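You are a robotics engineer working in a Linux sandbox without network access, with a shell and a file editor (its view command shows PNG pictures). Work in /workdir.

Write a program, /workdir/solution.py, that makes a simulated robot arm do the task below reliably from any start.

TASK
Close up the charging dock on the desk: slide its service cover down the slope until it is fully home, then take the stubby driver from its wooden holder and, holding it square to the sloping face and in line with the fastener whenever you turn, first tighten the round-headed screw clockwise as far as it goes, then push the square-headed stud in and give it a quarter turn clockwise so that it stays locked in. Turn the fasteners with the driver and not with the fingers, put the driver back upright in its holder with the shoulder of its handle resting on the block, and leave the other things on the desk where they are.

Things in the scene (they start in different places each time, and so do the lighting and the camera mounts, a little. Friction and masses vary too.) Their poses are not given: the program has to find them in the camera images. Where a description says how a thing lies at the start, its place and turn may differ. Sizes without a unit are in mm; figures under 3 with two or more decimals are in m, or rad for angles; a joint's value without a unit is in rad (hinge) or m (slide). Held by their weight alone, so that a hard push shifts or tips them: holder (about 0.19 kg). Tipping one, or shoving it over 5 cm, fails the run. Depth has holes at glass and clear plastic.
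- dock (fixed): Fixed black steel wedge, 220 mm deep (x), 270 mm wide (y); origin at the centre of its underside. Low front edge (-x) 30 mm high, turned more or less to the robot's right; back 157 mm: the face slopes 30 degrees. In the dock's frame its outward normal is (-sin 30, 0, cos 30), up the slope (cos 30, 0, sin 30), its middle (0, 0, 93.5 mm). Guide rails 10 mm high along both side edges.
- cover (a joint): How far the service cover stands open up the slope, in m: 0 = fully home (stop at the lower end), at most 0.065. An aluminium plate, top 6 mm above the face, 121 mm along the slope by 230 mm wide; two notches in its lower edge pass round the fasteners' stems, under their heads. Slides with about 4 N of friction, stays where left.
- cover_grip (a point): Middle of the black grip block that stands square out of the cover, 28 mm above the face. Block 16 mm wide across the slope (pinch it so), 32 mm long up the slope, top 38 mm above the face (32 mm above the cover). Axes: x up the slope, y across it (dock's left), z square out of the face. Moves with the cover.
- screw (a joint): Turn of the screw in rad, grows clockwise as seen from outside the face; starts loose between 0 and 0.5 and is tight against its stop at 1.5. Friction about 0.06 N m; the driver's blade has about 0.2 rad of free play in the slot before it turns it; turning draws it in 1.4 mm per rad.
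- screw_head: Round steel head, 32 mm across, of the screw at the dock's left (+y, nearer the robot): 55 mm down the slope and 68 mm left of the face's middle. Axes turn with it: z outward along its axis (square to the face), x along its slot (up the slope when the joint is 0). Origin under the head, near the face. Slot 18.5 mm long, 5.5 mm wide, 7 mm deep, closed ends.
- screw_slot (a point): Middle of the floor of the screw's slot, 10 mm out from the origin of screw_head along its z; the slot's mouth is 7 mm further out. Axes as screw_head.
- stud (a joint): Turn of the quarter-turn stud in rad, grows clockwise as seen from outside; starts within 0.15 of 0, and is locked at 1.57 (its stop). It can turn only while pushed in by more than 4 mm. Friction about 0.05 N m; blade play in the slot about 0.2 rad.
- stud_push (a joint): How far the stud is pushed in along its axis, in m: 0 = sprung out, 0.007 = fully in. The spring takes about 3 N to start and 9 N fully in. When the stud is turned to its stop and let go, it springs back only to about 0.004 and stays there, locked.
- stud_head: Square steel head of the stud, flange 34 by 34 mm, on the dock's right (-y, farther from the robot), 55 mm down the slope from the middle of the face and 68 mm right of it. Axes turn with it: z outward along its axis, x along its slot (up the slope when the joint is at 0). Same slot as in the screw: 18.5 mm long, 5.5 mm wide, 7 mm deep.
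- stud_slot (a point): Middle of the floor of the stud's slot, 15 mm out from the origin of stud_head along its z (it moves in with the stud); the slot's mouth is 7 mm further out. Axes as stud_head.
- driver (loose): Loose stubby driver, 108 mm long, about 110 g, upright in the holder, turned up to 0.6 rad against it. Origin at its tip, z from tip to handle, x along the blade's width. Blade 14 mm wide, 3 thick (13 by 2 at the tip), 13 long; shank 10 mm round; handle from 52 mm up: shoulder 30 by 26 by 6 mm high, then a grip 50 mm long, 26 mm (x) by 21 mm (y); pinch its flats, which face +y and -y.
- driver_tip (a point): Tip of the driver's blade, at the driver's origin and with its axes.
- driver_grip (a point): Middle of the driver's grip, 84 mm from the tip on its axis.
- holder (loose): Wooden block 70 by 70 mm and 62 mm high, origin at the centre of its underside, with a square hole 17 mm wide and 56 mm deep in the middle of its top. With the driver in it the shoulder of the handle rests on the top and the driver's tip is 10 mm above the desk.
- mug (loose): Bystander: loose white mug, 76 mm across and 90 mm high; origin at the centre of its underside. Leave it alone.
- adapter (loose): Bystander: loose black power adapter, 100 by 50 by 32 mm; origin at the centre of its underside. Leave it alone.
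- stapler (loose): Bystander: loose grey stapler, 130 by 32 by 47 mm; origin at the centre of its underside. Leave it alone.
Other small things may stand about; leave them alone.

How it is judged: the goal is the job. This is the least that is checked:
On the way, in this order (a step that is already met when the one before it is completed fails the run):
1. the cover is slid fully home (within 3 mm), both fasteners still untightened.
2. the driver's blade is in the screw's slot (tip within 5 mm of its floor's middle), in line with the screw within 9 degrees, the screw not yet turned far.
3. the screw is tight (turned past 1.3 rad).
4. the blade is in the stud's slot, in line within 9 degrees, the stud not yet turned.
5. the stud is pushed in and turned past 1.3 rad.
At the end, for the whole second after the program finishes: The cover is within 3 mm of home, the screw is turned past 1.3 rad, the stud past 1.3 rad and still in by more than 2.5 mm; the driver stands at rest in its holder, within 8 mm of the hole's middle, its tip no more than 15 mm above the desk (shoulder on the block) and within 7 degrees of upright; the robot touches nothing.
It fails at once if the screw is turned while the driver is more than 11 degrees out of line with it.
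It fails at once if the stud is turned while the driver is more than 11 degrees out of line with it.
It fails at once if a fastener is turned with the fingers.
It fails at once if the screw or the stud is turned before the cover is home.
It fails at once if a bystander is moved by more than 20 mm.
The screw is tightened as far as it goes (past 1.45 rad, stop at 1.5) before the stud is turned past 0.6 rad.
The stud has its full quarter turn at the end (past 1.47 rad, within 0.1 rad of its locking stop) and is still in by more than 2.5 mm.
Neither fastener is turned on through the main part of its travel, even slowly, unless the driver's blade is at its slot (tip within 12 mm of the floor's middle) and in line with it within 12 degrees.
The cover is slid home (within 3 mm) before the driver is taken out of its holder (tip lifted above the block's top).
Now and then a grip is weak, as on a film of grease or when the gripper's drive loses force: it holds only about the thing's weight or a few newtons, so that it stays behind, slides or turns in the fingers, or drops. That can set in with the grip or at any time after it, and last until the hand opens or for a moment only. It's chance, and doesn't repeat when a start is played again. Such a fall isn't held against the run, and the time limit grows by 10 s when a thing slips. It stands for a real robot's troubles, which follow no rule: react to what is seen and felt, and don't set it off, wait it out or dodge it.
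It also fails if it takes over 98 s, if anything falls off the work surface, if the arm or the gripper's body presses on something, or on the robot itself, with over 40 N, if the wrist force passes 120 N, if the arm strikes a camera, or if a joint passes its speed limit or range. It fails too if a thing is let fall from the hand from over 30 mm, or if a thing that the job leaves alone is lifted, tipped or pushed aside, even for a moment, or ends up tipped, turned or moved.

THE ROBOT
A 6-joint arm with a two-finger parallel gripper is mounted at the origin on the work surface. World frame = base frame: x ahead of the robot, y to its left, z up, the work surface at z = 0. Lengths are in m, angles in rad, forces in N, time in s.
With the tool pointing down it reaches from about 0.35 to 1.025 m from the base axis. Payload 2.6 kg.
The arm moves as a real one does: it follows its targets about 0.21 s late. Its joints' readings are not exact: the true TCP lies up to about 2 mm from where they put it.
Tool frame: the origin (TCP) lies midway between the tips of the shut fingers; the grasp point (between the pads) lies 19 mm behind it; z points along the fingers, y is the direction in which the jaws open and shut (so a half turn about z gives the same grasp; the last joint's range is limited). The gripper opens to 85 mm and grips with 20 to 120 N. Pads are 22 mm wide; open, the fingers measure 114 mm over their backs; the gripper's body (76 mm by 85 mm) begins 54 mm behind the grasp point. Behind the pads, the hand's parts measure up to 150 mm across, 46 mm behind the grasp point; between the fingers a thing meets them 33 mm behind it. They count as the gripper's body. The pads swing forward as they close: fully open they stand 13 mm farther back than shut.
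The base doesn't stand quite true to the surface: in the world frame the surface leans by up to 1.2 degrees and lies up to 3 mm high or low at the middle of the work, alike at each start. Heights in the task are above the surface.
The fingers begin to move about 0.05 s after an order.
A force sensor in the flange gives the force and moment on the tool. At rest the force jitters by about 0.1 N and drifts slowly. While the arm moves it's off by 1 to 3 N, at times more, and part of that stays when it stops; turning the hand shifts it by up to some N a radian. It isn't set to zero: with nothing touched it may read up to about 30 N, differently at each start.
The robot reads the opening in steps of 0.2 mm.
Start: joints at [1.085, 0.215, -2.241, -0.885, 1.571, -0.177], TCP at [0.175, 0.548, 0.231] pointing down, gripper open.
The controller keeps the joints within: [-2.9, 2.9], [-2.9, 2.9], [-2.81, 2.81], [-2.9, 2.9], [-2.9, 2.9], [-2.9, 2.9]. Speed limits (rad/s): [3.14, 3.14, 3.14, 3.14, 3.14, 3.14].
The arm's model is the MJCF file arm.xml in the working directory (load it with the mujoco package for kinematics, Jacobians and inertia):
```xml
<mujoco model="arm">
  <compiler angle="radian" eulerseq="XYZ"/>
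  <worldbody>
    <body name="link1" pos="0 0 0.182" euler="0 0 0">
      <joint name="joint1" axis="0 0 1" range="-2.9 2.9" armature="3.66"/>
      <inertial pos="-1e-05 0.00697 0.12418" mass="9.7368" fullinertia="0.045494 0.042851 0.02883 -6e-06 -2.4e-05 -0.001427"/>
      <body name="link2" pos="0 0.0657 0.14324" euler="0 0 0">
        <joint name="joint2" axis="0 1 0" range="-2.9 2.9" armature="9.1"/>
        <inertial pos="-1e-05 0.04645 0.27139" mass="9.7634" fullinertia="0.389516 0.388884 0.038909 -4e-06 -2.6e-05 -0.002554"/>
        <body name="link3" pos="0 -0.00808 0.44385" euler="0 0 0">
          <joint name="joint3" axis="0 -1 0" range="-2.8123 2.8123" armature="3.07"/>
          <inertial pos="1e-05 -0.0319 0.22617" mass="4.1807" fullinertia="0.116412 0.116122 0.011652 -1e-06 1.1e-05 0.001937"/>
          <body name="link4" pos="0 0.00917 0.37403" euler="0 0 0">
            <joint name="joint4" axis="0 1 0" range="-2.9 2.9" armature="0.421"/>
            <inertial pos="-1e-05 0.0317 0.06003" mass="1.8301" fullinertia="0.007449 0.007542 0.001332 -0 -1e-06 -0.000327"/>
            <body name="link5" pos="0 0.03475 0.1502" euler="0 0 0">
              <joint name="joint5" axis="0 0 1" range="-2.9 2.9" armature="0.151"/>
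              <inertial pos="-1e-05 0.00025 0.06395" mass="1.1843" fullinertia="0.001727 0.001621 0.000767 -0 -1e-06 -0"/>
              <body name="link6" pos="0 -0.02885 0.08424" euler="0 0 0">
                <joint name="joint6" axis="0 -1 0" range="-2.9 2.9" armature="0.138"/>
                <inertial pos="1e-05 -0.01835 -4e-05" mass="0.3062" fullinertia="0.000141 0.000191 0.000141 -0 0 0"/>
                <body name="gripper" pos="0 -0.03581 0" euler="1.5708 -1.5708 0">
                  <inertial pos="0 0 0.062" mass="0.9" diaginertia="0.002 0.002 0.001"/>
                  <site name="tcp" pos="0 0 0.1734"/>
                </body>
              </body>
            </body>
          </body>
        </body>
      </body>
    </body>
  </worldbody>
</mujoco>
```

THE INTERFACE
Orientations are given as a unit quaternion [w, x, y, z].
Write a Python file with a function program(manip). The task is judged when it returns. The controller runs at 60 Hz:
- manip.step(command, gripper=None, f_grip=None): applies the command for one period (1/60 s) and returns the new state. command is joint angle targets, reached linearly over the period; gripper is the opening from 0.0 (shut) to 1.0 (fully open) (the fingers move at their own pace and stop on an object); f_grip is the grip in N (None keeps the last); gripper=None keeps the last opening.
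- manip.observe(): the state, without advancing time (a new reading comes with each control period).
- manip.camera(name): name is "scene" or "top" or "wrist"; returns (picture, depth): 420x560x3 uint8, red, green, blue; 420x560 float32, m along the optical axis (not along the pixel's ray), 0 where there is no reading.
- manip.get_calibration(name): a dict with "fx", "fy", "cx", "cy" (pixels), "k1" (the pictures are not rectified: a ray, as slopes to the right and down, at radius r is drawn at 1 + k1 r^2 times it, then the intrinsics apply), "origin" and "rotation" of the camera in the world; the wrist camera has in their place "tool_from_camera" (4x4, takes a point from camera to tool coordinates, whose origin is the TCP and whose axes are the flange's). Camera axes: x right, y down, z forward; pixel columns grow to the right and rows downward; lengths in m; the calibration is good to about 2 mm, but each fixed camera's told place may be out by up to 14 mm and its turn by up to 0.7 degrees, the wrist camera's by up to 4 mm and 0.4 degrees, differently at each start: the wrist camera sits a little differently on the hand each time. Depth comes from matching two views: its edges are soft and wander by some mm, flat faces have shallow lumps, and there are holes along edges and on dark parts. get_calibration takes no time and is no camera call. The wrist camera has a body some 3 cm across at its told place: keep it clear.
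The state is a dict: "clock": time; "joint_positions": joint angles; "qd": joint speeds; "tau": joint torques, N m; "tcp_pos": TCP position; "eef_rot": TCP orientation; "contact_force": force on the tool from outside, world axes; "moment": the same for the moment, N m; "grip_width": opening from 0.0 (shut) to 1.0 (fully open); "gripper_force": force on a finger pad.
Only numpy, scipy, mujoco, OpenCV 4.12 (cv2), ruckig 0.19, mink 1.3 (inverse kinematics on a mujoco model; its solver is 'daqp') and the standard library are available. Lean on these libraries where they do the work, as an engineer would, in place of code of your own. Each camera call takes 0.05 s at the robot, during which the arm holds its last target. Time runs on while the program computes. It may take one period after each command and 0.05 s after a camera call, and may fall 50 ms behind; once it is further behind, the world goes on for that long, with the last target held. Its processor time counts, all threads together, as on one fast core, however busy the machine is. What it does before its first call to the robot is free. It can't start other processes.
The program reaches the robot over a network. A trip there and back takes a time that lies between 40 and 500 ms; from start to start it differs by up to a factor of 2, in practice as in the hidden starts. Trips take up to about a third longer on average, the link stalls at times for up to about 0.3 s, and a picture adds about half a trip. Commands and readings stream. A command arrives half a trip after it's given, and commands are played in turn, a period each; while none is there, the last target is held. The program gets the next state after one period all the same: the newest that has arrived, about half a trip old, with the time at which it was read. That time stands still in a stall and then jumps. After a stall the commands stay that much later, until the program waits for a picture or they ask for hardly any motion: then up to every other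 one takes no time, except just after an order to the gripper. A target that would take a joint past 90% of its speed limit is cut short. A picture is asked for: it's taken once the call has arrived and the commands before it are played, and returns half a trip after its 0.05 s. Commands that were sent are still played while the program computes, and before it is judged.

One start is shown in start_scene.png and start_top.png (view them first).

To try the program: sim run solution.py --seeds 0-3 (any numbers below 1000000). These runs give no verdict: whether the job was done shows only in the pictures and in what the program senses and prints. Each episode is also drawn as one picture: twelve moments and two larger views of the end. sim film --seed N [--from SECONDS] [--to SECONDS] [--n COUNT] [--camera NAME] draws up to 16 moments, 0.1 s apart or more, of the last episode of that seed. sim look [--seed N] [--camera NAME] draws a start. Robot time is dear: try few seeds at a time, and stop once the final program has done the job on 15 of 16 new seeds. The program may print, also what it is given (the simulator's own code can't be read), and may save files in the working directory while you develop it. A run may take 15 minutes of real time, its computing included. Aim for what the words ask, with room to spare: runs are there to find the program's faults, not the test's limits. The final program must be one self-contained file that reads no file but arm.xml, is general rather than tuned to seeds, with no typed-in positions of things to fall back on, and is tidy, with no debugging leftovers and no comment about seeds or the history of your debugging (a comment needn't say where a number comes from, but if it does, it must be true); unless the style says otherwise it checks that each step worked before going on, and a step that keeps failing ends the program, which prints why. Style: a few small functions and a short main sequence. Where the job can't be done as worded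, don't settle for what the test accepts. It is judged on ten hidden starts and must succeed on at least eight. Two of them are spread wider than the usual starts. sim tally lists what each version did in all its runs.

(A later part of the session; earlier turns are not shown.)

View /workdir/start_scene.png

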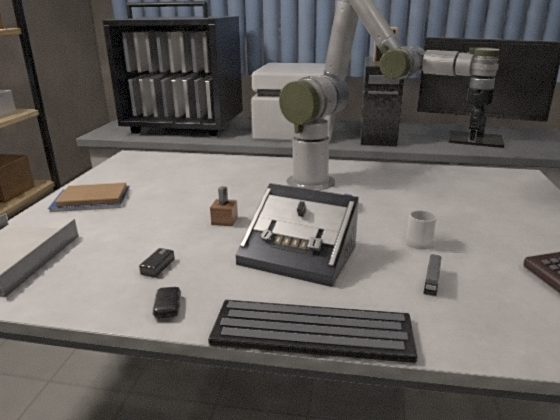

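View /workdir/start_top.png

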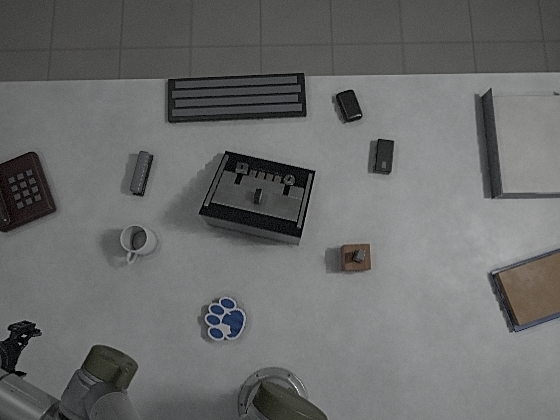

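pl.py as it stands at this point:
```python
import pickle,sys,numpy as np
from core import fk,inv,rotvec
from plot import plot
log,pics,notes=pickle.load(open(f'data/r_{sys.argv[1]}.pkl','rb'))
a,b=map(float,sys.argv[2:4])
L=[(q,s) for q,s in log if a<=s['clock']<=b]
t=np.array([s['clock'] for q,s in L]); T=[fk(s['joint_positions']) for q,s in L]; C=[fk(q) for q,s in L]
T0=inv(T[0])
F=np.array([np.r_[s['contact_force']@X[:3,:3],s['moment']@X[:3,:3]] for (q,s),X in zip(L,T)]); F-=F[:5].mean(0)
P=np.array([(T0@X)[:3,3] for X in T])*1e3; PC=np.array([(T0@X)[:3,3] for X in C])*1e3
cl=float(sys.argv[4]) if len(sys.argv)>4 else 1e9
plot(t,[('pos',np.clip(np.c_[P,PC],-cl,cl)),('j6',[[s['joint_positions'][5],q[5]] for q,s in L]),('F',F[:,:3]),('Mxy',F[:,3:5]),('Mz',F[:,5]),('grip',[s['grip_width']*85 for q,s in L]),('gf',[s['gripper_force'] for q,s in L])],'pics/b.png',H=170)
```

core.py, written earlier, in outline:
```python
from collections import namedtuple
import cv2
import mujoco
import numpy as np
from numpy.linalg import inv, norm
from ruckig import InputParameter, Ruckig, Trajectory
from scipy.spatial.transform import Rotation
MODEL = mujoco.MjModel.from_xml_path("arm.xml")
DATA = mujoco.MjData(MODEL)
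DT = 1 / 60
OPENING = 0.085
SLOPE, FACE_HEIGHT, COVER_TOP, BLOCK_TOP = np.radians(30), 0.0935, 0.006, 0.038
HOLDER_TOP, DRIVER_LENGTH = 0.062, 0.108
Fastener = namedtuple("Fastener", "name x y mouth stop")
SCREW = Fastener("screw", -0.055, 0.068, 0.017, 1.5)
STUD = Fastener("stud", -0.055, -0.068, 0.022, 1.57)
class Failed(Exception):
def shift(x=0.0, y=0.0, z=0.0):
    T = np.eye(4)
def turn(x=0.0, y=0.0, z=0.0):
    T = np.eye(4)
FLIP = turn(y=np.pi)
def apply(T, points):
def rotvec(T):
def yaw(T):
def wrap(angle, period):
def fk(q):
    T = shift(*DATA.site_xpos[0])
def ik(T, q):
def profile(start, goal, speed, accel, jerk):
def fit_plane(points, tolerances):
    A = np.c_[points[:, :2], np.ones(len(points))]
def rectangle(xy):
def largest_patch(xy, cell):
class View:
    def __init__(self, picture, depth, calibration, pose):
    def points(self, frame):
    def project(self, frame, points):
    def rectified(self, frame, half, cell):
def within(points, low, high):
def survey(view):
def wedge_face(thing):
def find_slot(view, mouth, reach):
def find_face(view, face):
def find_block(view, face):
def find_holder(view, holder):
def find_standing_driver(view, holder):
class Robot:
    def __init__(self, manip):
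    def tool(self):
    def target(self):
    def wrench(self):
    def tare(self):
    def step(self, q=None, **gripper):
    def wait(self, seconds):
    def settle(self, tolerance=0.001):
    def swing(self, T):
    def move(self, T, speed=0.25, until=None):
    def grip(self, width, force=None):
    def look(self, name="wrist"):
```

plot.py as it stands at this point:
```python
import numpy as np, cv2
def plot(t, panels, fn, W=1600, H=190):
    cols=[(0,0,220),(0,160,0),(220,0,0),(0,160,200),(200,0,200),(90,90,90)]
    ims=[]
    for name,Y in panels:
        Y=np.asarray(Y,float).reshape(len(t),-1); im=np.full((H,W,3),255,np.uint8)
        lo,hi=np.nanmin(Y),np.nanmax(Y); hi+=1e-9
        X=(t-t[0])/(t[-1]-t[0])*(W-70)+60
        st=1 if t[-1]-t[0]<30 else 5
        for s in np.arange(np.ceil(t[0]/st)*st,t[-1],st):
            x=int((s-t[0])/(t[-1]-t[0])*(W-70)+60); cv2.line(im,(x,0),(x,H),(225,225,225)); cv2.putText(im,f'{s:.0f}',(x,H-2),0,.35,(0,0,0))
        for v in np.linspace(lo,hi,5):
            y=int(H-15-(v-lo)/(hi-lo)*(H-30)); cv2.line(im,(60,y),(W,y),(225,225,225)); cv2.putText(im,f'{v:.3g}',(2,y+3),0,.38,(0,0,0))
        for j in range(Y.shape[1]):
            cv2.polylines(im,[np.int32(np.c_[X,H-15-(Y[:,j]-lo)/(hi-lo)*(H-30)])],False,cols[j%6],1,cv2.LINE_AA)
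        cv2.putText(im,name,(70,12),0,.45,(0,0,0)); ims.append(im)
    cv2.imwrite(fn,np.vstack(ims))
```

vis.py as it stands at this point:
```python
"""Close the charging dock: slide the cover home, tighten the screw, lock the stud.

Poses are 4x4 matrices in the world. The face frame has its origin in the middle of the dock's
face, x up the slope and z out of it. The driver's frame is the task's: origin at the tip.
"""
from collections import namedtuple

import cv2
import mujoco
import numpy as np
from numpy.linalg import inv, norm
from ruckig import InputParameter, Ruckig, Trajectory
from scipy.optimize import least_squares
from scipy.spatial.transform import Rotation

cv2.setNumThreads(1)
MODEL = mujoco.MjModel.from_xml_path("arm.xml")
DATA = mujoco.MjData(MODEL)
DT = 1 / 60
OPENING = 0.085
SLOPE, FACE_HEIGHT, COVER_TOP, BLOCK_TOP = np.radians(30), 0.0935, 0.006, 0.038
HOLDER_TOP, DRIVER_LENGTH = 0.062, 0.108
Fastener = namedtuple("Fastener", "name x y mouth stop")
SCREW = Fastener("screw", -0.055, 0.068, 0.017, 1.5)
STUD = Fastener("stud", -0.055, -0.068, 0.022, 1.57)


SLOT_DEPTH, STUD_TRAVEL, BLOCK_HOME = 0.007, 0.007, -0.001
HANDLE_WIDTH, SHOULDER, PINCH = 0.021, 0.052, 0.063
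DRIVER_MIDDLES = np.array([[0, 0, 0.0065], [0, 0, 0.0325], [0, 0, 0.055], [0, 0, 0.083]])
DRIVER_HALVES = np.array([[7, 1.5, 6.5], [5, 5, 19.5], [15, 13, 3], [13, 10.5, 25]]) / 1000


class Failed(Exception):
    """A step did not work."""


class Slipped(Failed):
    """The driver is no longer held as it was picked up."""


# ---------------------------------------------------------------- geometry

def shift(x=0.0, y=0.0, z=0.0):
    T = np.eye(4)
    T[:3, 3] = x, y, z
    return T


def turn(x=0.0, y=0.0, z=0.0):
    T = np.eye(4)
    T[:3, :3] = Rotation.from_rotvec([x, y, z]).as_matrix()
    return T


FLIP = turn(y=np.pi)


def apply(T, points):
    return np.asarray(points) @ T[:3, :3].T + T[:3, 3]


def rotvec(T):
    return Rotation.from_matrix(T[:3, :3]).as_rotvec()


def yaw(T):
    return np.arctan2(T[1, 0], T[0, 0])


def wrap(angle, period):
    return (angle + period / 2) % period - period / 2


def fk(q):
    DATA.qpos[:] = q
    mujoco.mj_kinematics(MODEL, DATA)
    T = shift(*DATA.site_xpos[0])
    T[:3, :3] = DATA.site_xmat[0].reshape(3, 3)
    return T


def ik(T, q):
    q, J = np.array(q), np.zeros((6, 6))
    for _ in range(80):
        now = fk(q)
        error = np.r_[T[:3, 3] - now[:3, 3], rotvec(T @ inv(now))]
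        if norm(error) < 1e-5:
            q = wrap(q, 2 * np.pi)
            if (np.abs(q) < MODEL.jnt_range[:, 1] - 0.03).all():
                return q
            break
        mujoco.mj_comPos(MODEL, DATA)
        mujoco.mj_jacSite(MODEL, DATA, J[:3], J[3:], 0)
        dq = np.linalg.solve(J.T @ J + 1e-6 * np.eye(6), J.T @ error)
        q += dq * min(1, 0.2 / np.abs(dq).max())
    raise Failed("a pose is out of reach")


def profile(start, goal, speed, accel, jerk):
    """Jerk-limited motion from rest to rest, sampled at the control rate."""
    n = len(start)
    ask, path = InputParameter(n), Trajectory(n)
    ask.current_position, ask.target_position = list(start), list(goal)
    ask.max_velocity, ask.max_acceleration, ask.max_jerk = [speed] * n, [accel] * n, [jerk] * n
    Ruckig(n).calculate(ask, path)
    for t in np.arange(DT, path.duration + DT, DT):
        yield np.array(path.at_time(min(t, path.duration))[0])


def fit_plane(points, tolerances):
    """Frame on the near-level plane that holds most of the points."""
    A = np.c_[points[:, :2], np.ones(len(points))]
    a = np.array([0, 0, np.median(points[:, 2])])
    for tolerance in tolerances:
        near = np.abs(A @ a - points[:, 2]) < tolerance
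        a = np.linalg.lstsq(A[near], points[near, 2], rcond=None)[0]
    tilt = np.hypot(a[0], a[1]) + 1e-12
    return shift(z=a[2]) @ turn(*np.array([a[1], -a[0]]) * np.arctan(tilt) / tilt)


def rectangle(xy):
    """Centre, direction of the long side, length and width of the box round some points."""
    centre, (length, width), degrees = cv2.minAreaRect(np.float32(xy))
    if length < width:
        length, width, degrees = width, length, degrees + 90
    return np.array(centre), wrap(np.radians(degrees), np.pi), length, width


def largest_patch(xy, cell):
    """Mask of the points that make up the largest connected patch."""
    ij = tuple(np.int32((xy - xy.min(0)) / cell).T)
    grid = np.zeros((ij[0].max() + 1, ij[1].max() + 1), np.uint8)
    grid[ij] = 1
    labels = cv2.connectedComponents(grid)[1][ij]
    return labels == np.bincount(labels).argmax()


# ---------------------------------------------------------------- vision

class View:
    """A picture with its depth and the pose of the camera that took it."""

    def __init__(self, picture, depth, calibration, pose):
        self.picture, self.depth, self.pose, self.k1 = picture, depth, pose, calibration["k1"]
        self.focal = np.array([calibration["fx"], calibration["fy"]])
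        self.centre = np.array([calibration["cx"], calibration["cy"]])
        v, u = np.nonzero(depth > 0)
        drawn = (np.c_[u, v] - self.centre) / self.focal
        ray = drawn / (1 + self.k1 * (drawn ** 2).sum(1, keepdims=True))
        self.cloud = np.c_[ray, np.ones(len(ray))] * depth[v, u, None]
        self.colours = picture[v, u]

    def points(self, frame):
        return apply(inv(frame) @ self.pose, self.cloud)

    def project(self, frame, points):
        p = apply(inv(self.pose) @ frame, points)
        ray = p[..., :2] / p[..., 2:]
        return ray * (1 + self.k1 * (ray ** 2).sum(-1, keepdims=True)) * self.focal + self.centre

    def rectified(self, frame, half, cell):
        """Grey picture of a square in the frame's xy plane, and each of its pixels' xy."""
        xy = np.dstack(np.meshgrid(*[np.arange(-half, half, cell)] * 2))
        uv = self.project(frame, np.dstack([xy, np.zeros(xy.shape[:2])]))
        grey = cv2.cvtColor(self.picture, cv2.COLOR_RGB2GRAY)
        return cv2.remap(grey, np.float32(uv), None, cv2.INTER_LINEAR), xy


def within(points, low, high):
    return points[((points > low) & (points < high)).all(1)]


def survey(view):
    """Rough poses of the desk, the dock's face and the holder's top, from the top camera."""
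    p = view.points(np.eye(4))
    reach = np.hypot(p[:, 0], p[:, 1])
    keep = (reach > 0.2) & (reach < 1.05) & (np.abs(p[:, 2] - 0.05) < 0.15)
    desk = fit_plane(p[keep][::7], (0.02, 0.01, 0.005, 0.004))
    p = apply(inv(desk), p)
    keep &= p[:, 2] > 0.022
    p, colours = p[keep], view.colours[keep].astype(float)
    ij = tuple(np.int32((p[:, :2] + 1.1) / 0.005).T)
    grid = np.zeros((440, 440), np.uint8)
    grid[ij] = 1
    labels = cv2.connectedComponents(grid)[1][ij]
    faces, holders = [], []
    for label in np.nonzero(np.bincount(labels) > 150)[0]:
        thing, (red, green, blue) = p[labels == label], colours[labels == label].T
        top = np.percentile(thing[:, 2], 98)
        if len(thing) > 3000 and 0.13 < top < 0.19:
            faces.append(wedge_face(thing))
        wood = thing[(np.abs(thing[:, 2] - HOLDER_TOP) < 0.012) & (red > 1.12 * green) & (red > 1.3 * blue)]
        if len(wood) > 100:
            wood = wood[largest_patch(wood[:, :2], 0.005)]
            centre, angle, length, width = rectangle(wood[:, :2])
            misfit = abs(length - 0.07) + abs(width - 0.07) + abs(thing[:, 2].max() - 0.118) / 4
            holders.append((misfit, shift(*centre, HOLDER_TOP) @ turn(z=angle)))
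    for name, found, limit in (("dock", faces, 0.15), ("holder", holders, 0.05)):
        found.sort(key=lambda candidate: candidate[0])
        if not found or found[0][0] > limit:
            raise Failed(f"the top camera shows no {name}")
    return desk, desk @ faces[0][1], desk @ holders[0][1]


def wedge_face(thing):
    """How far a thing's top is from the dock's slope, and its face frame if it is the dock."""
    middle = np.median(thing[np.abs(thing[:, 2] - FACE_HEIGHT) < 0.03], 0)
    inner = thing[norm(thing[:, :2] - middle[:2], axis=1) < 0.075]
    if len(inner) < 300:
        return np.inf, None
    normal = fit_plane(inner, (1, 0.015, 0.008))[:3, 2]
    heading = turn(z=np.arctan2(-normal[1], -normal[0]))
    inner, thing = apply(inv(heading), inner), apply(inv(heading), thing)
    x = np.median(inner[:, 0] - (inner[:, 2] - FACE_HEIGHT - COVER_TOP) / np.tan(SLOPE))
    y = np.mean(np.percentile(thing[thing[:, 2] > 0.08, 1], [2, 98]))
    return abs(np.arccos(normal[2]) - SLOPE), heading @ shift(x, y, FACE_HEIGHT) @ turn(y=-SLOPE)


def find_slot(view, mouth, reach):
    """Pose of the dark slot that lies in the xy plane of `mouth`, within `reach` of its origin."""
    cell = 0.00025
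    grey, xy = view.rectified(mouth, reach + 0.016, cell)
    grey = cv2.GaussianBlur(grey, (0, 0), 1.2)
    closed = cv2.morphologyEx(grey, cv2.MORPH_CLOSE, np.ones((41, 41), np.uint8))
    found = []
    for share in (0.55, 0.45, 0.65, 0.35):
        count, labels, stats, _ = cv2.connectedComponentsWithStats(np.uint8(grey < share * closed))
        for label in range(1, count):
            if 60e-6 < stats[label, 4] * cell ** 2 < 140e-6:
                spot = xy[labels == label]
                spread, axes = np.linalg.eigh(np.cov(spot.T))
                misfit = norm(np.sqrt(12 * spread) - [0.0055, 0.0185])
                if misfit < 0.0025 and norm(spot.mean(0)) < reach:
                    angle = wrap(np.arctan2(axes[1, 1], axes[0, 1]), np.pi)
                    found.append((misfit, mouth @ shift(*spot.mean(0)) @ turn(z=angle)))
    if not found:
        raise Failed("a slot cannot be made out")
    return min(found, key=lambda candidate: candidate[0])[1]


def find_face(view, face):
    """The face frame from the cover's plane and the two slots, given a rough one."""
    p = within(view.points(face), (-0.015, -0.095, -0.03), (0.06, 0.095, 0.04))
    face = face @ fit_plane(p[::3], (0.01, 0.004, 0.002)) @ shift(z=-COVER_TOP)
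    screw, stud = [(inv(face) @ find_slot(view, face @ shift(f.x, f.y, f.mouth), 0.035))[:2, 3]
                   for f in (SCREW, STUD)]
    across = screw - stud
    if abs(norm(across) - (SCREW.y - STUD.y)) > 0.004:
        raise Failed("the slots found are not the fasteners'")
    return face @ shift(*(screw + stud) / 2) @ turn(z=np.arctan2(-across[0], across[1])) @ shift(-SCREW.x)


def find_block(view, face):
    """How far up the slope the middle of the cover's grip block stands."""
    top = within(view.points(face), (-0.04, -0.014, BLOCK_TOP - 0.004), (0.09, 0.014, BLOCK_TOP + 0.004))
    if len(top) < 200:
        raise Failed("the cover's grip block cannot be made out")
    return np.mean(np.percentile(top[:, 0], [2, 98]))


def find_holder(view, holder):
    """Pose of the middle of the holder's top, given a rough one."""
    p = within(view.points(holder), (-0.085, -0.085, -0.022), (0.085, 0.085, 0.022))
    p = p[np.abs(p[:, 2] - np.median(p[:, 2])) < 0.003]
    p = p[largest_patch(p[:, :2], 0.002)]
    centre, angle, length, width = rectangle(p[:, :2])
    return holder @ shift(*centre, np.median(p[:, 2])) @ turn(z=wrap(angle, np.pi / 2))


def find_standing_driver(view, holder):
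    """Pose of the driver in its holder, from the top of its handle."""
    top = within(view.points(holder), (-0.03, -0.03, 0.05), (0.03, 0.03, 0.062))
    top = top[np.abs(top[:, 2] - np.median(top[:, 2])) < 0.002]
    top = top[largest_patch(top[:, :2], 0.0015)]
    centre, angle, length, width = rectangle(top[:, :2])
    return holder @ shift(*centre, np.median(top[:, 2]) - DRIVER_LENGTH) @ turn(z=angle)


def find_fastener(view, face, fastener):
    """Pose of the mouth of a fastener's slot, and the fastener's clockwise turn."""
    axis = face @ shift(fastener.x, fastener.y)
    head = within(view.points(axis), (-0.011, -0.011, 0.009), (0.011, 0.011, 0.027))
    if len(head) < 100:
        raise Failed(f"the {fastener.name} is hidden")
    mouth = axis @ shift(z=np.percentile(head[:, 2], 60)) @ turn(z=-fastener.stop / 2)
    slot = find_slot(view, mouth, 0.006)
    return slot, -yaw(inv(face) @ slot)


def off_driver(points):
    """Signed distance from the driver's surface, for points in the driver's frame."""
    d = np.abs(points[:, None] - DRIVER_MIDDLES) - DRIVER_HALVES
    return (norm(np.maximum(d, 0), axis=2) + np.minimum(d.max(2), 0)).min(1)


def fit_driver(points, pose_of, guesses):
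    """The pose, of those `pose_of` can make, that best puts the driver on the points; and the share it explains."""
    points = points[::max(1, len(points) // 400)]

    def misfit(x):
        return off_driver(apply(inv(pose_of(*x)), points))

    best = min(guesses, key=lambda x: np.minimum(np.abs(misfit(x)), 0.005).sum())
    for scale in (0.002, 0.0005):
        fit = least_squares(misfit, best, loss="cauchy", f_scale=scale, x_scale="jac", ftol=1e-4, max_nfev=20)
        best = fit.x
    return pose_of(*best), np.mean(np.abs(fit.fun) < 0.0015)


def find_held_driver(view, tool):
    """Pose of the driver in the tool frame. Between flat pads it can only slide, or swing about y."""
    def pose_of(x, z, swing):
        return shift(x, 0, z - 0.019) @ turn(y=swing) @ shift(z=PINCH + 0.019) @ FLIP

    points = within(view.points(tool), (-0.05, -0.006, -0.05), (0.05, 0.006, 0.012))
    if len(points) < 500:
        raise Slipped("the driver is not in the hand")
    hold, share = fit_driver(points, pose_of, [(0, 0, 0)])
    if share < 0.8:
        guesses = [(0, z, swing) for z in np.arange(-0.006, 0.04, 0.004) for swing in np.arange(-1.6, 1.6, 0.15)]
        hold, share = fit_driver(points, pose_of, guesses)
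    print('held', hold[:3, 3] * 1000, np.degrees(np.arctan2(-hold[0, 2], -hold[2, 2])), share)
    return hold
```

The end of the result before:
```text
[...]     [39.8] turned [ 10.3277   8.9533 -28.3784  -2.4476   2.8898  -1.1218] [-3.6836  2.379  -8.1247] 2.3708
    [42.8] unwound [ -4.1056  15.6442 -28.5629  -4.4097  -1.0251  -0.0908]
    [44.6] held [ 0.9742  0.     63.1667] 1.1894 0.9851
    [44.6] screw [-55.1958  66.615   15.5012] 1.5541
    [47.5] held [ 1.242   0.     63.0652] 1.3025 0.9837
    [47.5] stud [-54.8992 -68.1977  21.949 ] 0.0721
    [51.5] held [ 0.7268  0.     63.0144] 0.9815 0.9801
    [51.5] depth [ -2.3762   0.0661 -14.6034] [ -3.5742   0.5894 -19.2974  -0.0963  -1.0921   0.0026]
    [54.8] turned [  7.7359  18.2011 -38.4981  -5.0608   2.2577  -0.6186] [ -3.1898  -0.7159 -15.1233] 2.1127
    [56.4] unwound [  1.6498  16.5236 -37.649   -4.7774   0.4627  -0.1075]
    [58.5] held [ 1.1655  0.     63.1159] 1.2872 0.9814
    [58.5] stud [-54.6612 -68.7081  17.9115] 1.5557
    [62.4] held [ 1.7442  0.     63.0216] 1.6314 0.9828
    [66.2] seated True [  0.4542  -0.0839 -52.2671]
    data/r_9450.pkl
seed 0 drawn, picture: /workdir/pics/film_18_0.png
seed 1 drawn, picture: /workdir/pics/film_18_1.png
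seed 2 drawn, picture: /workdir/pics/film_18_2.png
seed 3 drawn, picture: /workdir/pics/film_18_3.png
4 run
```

```bash
cd /workdir; python pl.py 9103 24.9 51 40
```

View /workdir/pics/b.png

View /workdir/pics/film_18_3.png

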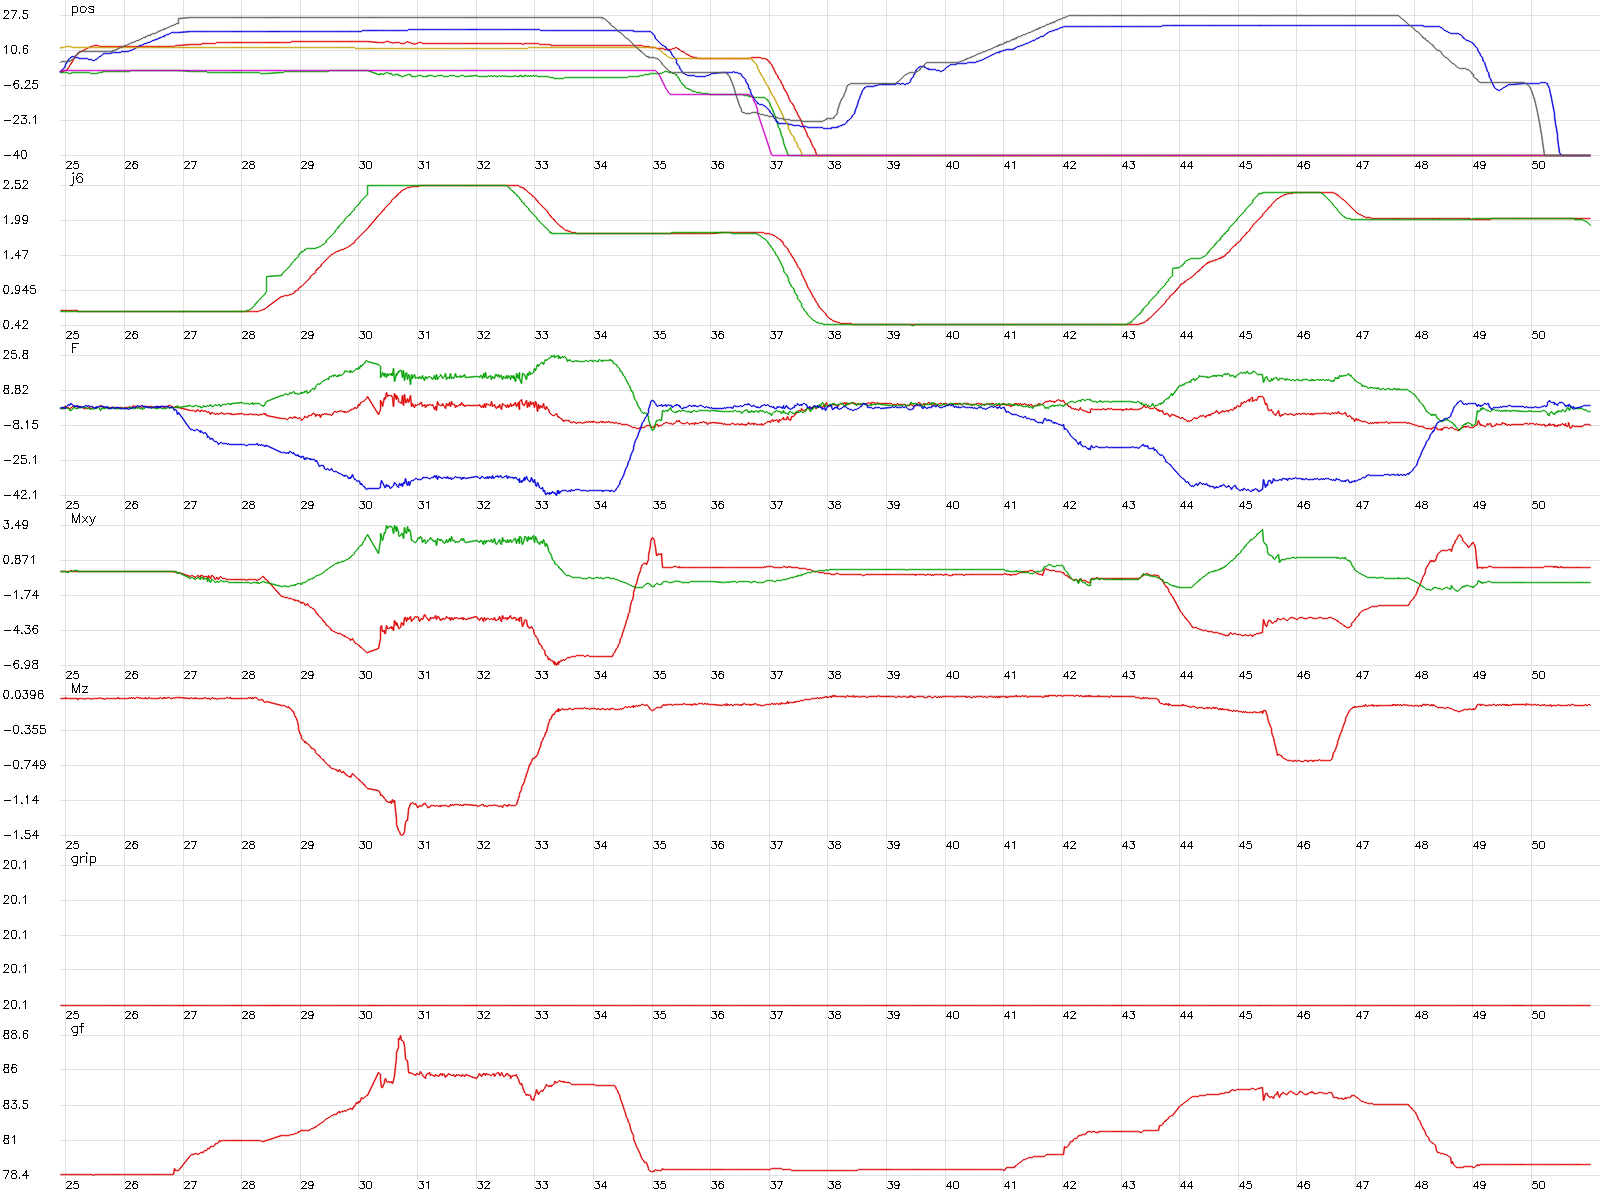

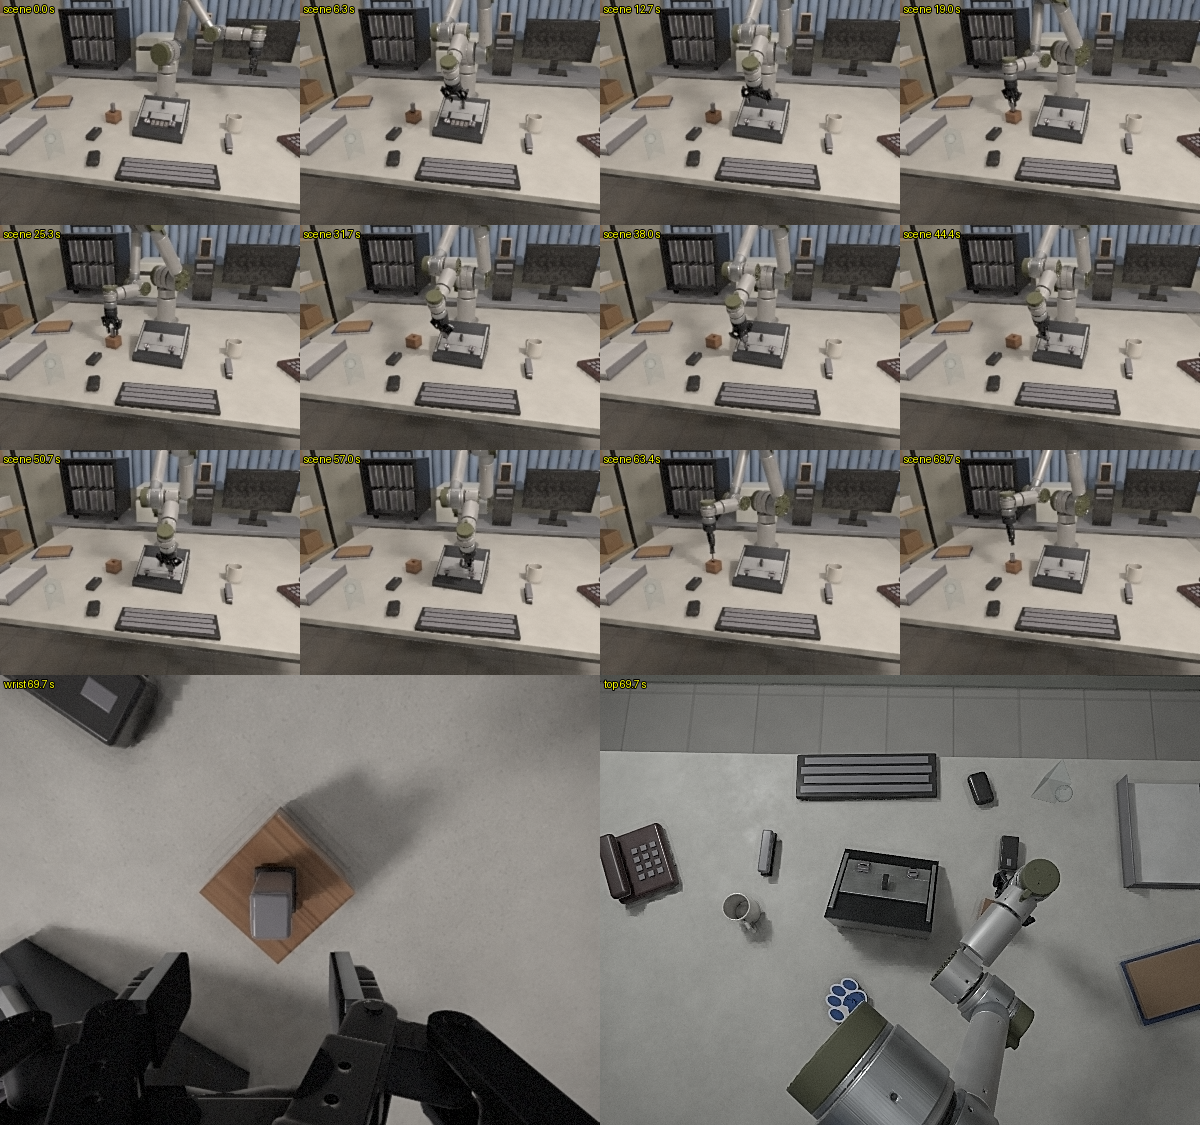

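```bash
cd /workdir; cat > t.py <<'E'
from core import *
from plot import plot
import pickle
np.set_printoptions(precision=2,suppress=True,linewidth=150)
log,pics,notes=pickle.load(open(f'data/r_9103.pkl','rb'))
L=[(q,s) for q,s in log if 7<s['clock']<13 or 25<s['clock']<49]
t=np.array([s['clock'] for q,s in L]); 
E=np.array([q-s['joint_positions'] for q,s in L])*1e3
G=[]
for q,s in L:
    DATA.qpos[:]=s['joint_positions']; DATA.qvel[:]=0; mujoco.mj_forward(MODEL,DATA); G.append(s['tau']-DATA.qfrc_bias)
G=np.array(G)
plot(t,[(f'j{j+1} err mrad, tau',np.c_[np.clip(E[:,j],-25,25),G[:,j]]) for j in range(5)],'pics/b.png',H=240)
E
python t.py
```

View /workdir/pics/b.png

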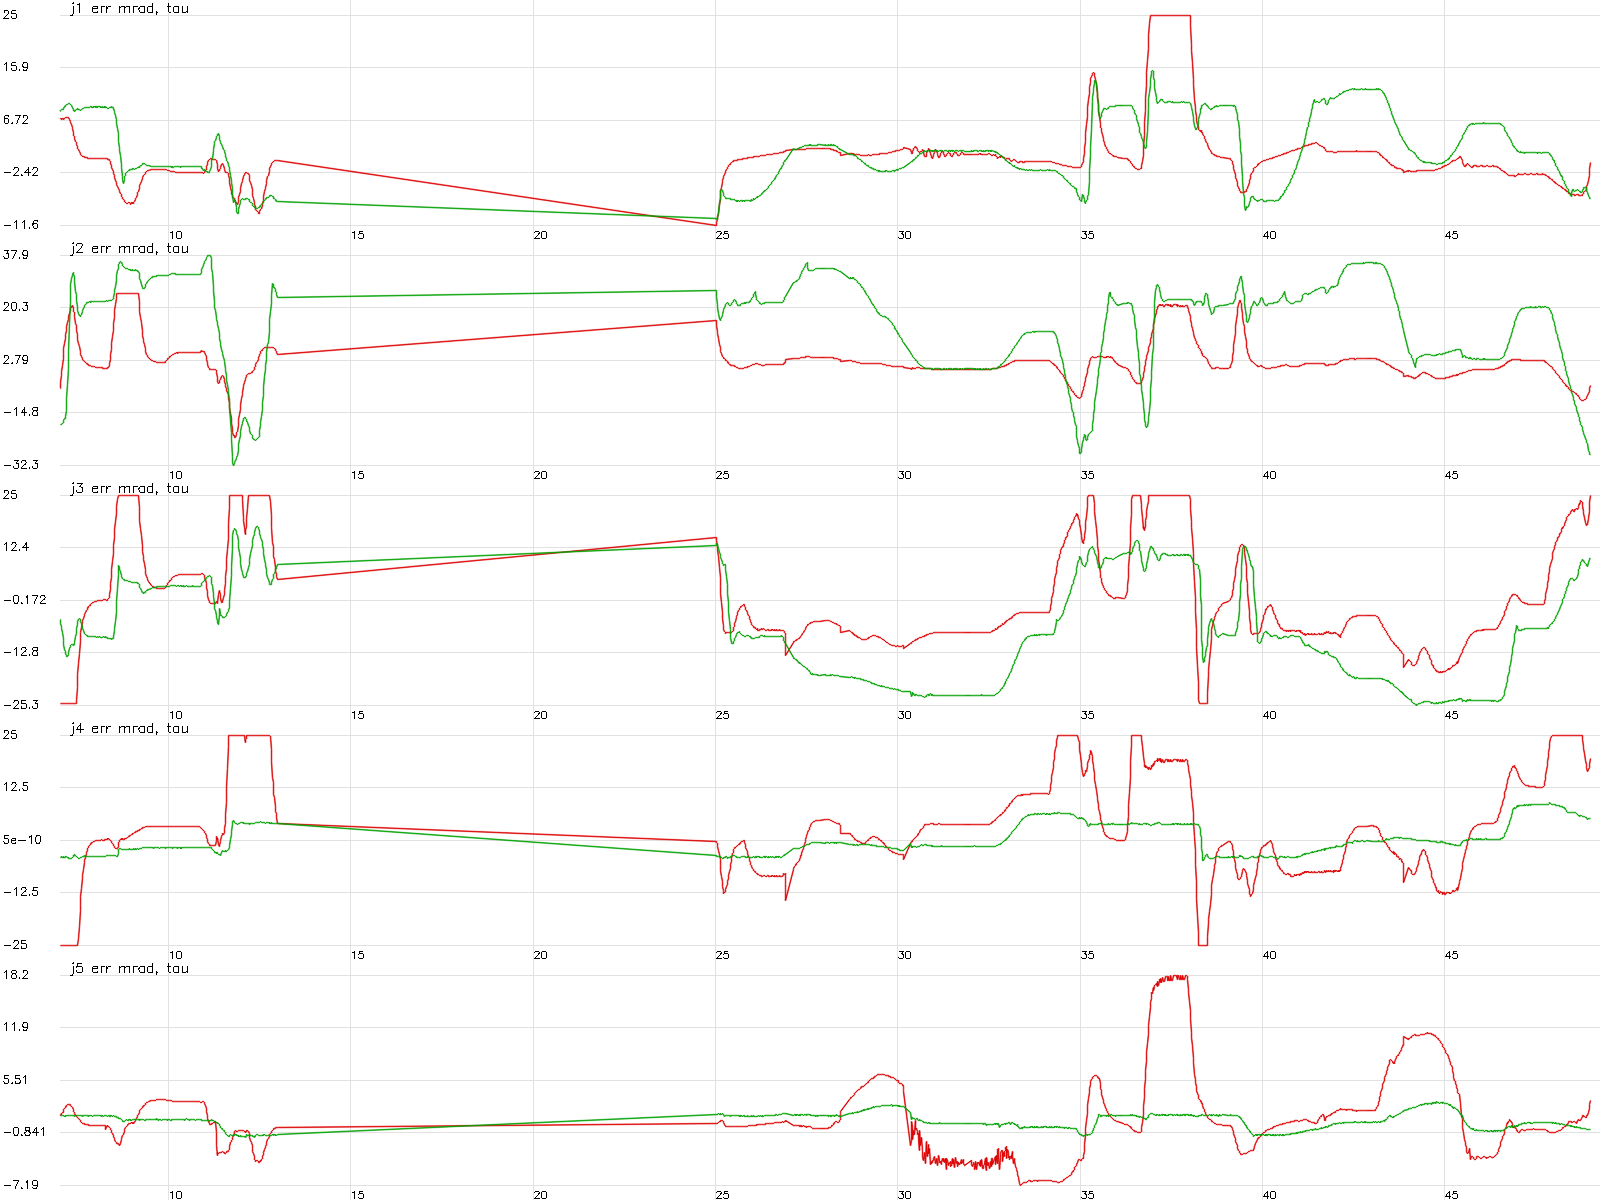

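```bash
cd /workdir; cat > t.py <<'E'
from vis import *
from plot import plot
import pickle
rows=[];P=[]
for f in ('9103','6380','8241','9450'):
    log,pics,notes=pickle.load(open(f'data/r_{f}.pkl','rb'))
    rows.append(np.hstack([cv2.resize(p[2][170:260,210:300,::-1],None,fx=3,fy=3,interpolation=cv2.INTER_CUBIC) for p in pics[-8:-2]]))
    k=pics[-7][1]; L=log[k:k+300]
    M=np.array([s['moment']@fk(s['joint_positions'])[:3,2] for q,s in L]); 
    P.append((f,np.c_[M[0]-M,[s['joint_positions'][5]-L[0][0][5] for q,s in L]]))
cv2.imwrite('pics/a.png',np.vstack(rows))
plot(np.arange(300)/60,P,'pics/b.png')
E
python t.py
```

View /workdir/pics/a.png

View /workdir/pics/b.png

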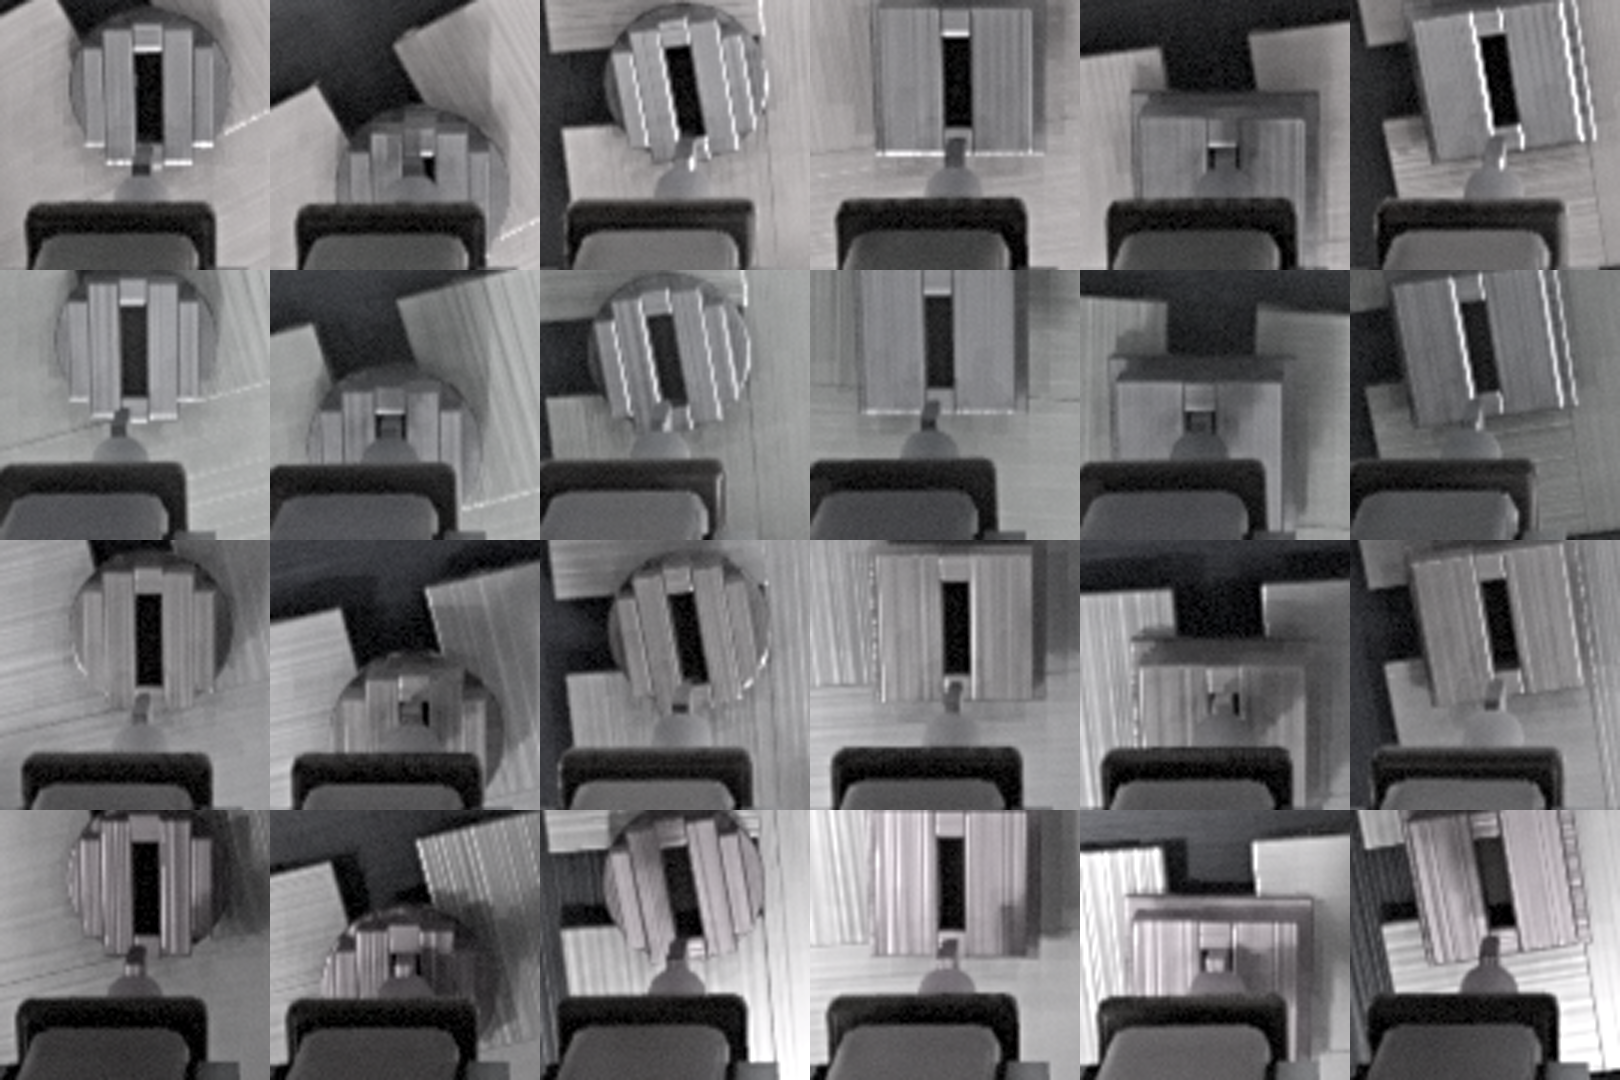

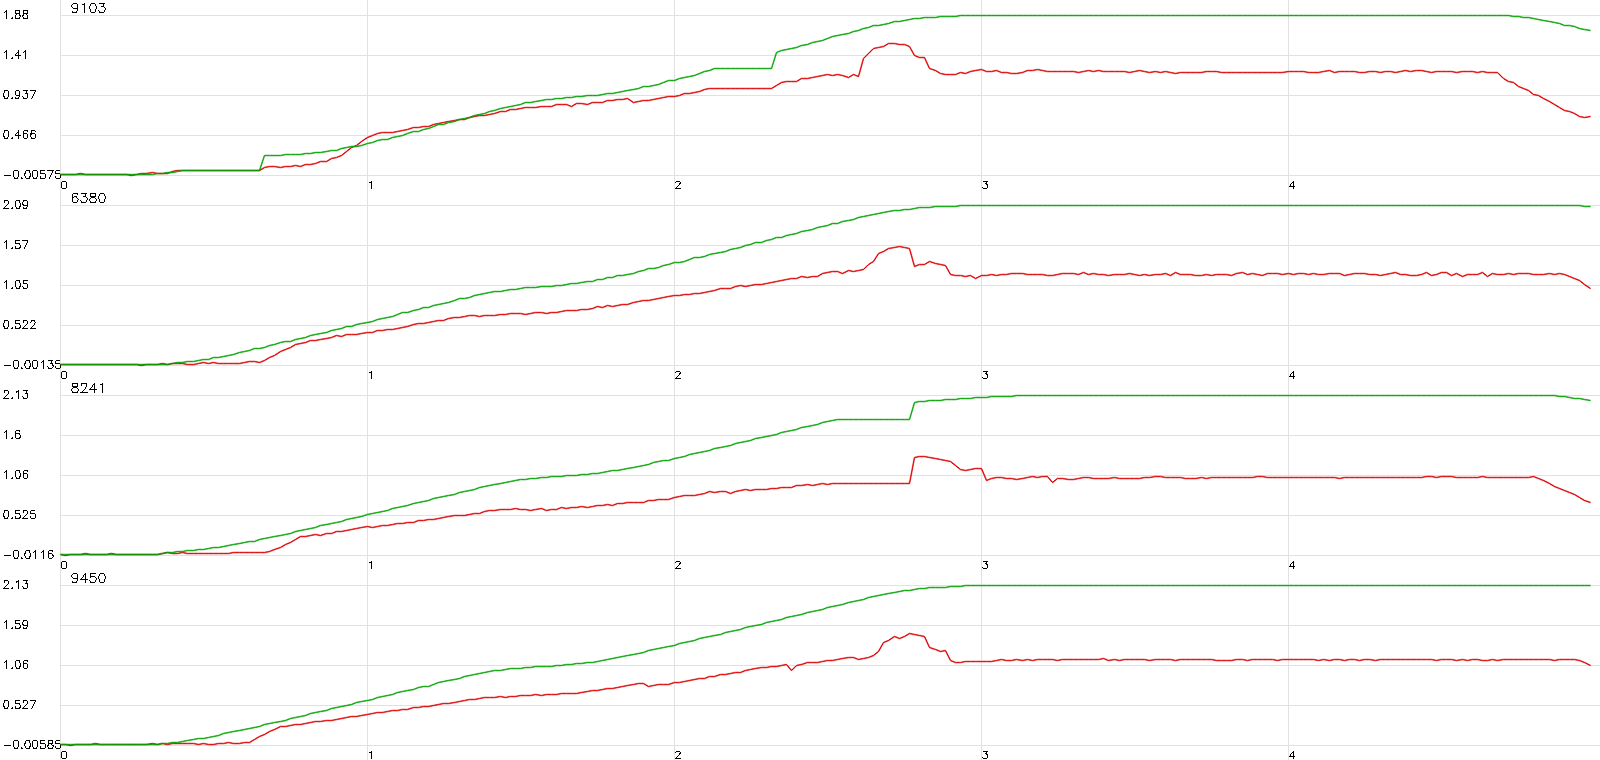

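```bash
cd /workdir; python - <<'E'
s=open('vis.py').read()
a=s.index("def find_slot"); b=s.index("def find_face")
s=s[:a]+'''def find_slot(view, mouth, reach):
    """Pose of the dark slot that lies in the xy plane of `mouth`, within `reach` of its origin."""
    cell = 0.00025
    grey, xy = view.rectified(mouth, reach + 0.016, cell)
    grey = cv2.GaussianBlur(np.float32(grey), (0, 0), 1.2)
    closed = cv2.morphologyEx(grey, cv2.MORPH_CLOSE, np.ones((41, 41), np.uint8))
    found = []
    for share in np.arange(0.15, 0.7, 0.05):
        count, labels, stats, _ = cv2.connectedComponentsWithStats(np.uint8(grey < share * closed))
        for label in range(1, count):
            if 60e-6 < stats[label, cv2.CC_STAT_AREA] * cell ** 2 < 140e-6:
                spot = xy[labels == label]
                spread, axes = np.linalg.eigh(np.cov(spot.T))
                misfit = norm(np.sqrt(12 * spread) - [0.0055, 0.0185])
                if misfit < 0.0025 and norm(spot.mean(0)) < reach:
                    found.append((misfit, *spot.mean(0), np.arctan2(axes[1, 1], axes[0, 1])))
    if not found:
        raise Failed("a slot cannot be made out")
    _, x, y, angle = min(found)
    # The head's edges run along the slot, and shadows sway them less than they sway the dark patch.
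    slope = cv2.Scharr(np.log(grey + 10), -1, 1, 0) + 1j * cv2.Scharr(np.log(grey + 10), -1, 0, 1)
    along, across = np.abs(apply(inv(shift(x, y) @ turn(z=angle)), np.dstack([xy, 0 * grey]))[..., :2]).T
    edges = slope[((along < 0.007) & (across < 0.011)).T]
    angle = np.angle(-np.sum(edges ** 2)) / 2
    return mouth @ shift(x, y) @ turn(z=angle)


'''+s[b:]
open('vis.py','w').write(s)
E
cat > t.py <<'E'
from vis import *
import pickle,time
np.set_printoptions(precision=3,suppress=True,linewidth=150)
for f in ('9103','6380','8241','9450'):
    log,pics,notes=pickle.load(open(f'data/r_{f}.pkl','rb'))
    n,k,im,d,c=pics[0]; T=shift(*c['origin']); T[:3,:3]=Rotation.from_quat(c['rotation'],scalar_first=True).as_matrix()
    desk,face,holder=survey(View(im,d,c,T))
    V=lambda i:View(*pics[i][2:],fk(log[pics[i][1]][1]['joint_positions'])@pics[i][4]['tool_from_camera'])
    face=find_face(V(2),face)
    for F,ii in ((SCREW,(1,2,3,4,-8,-6)),(STUD,(1,2,3,4,-5,-3))):
        print(f,F.name,np.array([find_fastener(V(i),face,F)[1] for i in ii]))
E
python t.py
```

```text
9103 screw [0.493 0.496 0.493 0.489 0.482 1.484]
9103 stud [0.14  0.148 0.141 0.154 0.15  1.572]
6380 screw [0.266 0.267 0.271 0.271 0.273 1.491]
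6380 stud [-0.073 -0.072 -0.069 -0.065 -0.067  1.572]
8241 screw [0.243 0.234 0.235 0.239 0.242 1.491]
8241 stud [0.067 0.065 0.067 0.057 0.061 1.58 ]
9450 screw [0.231 0.22  0.226 0.215 0.246 1.479]
9450 stud [0.074 0.079 0.086 0.078 0.083 1.54 ]
```

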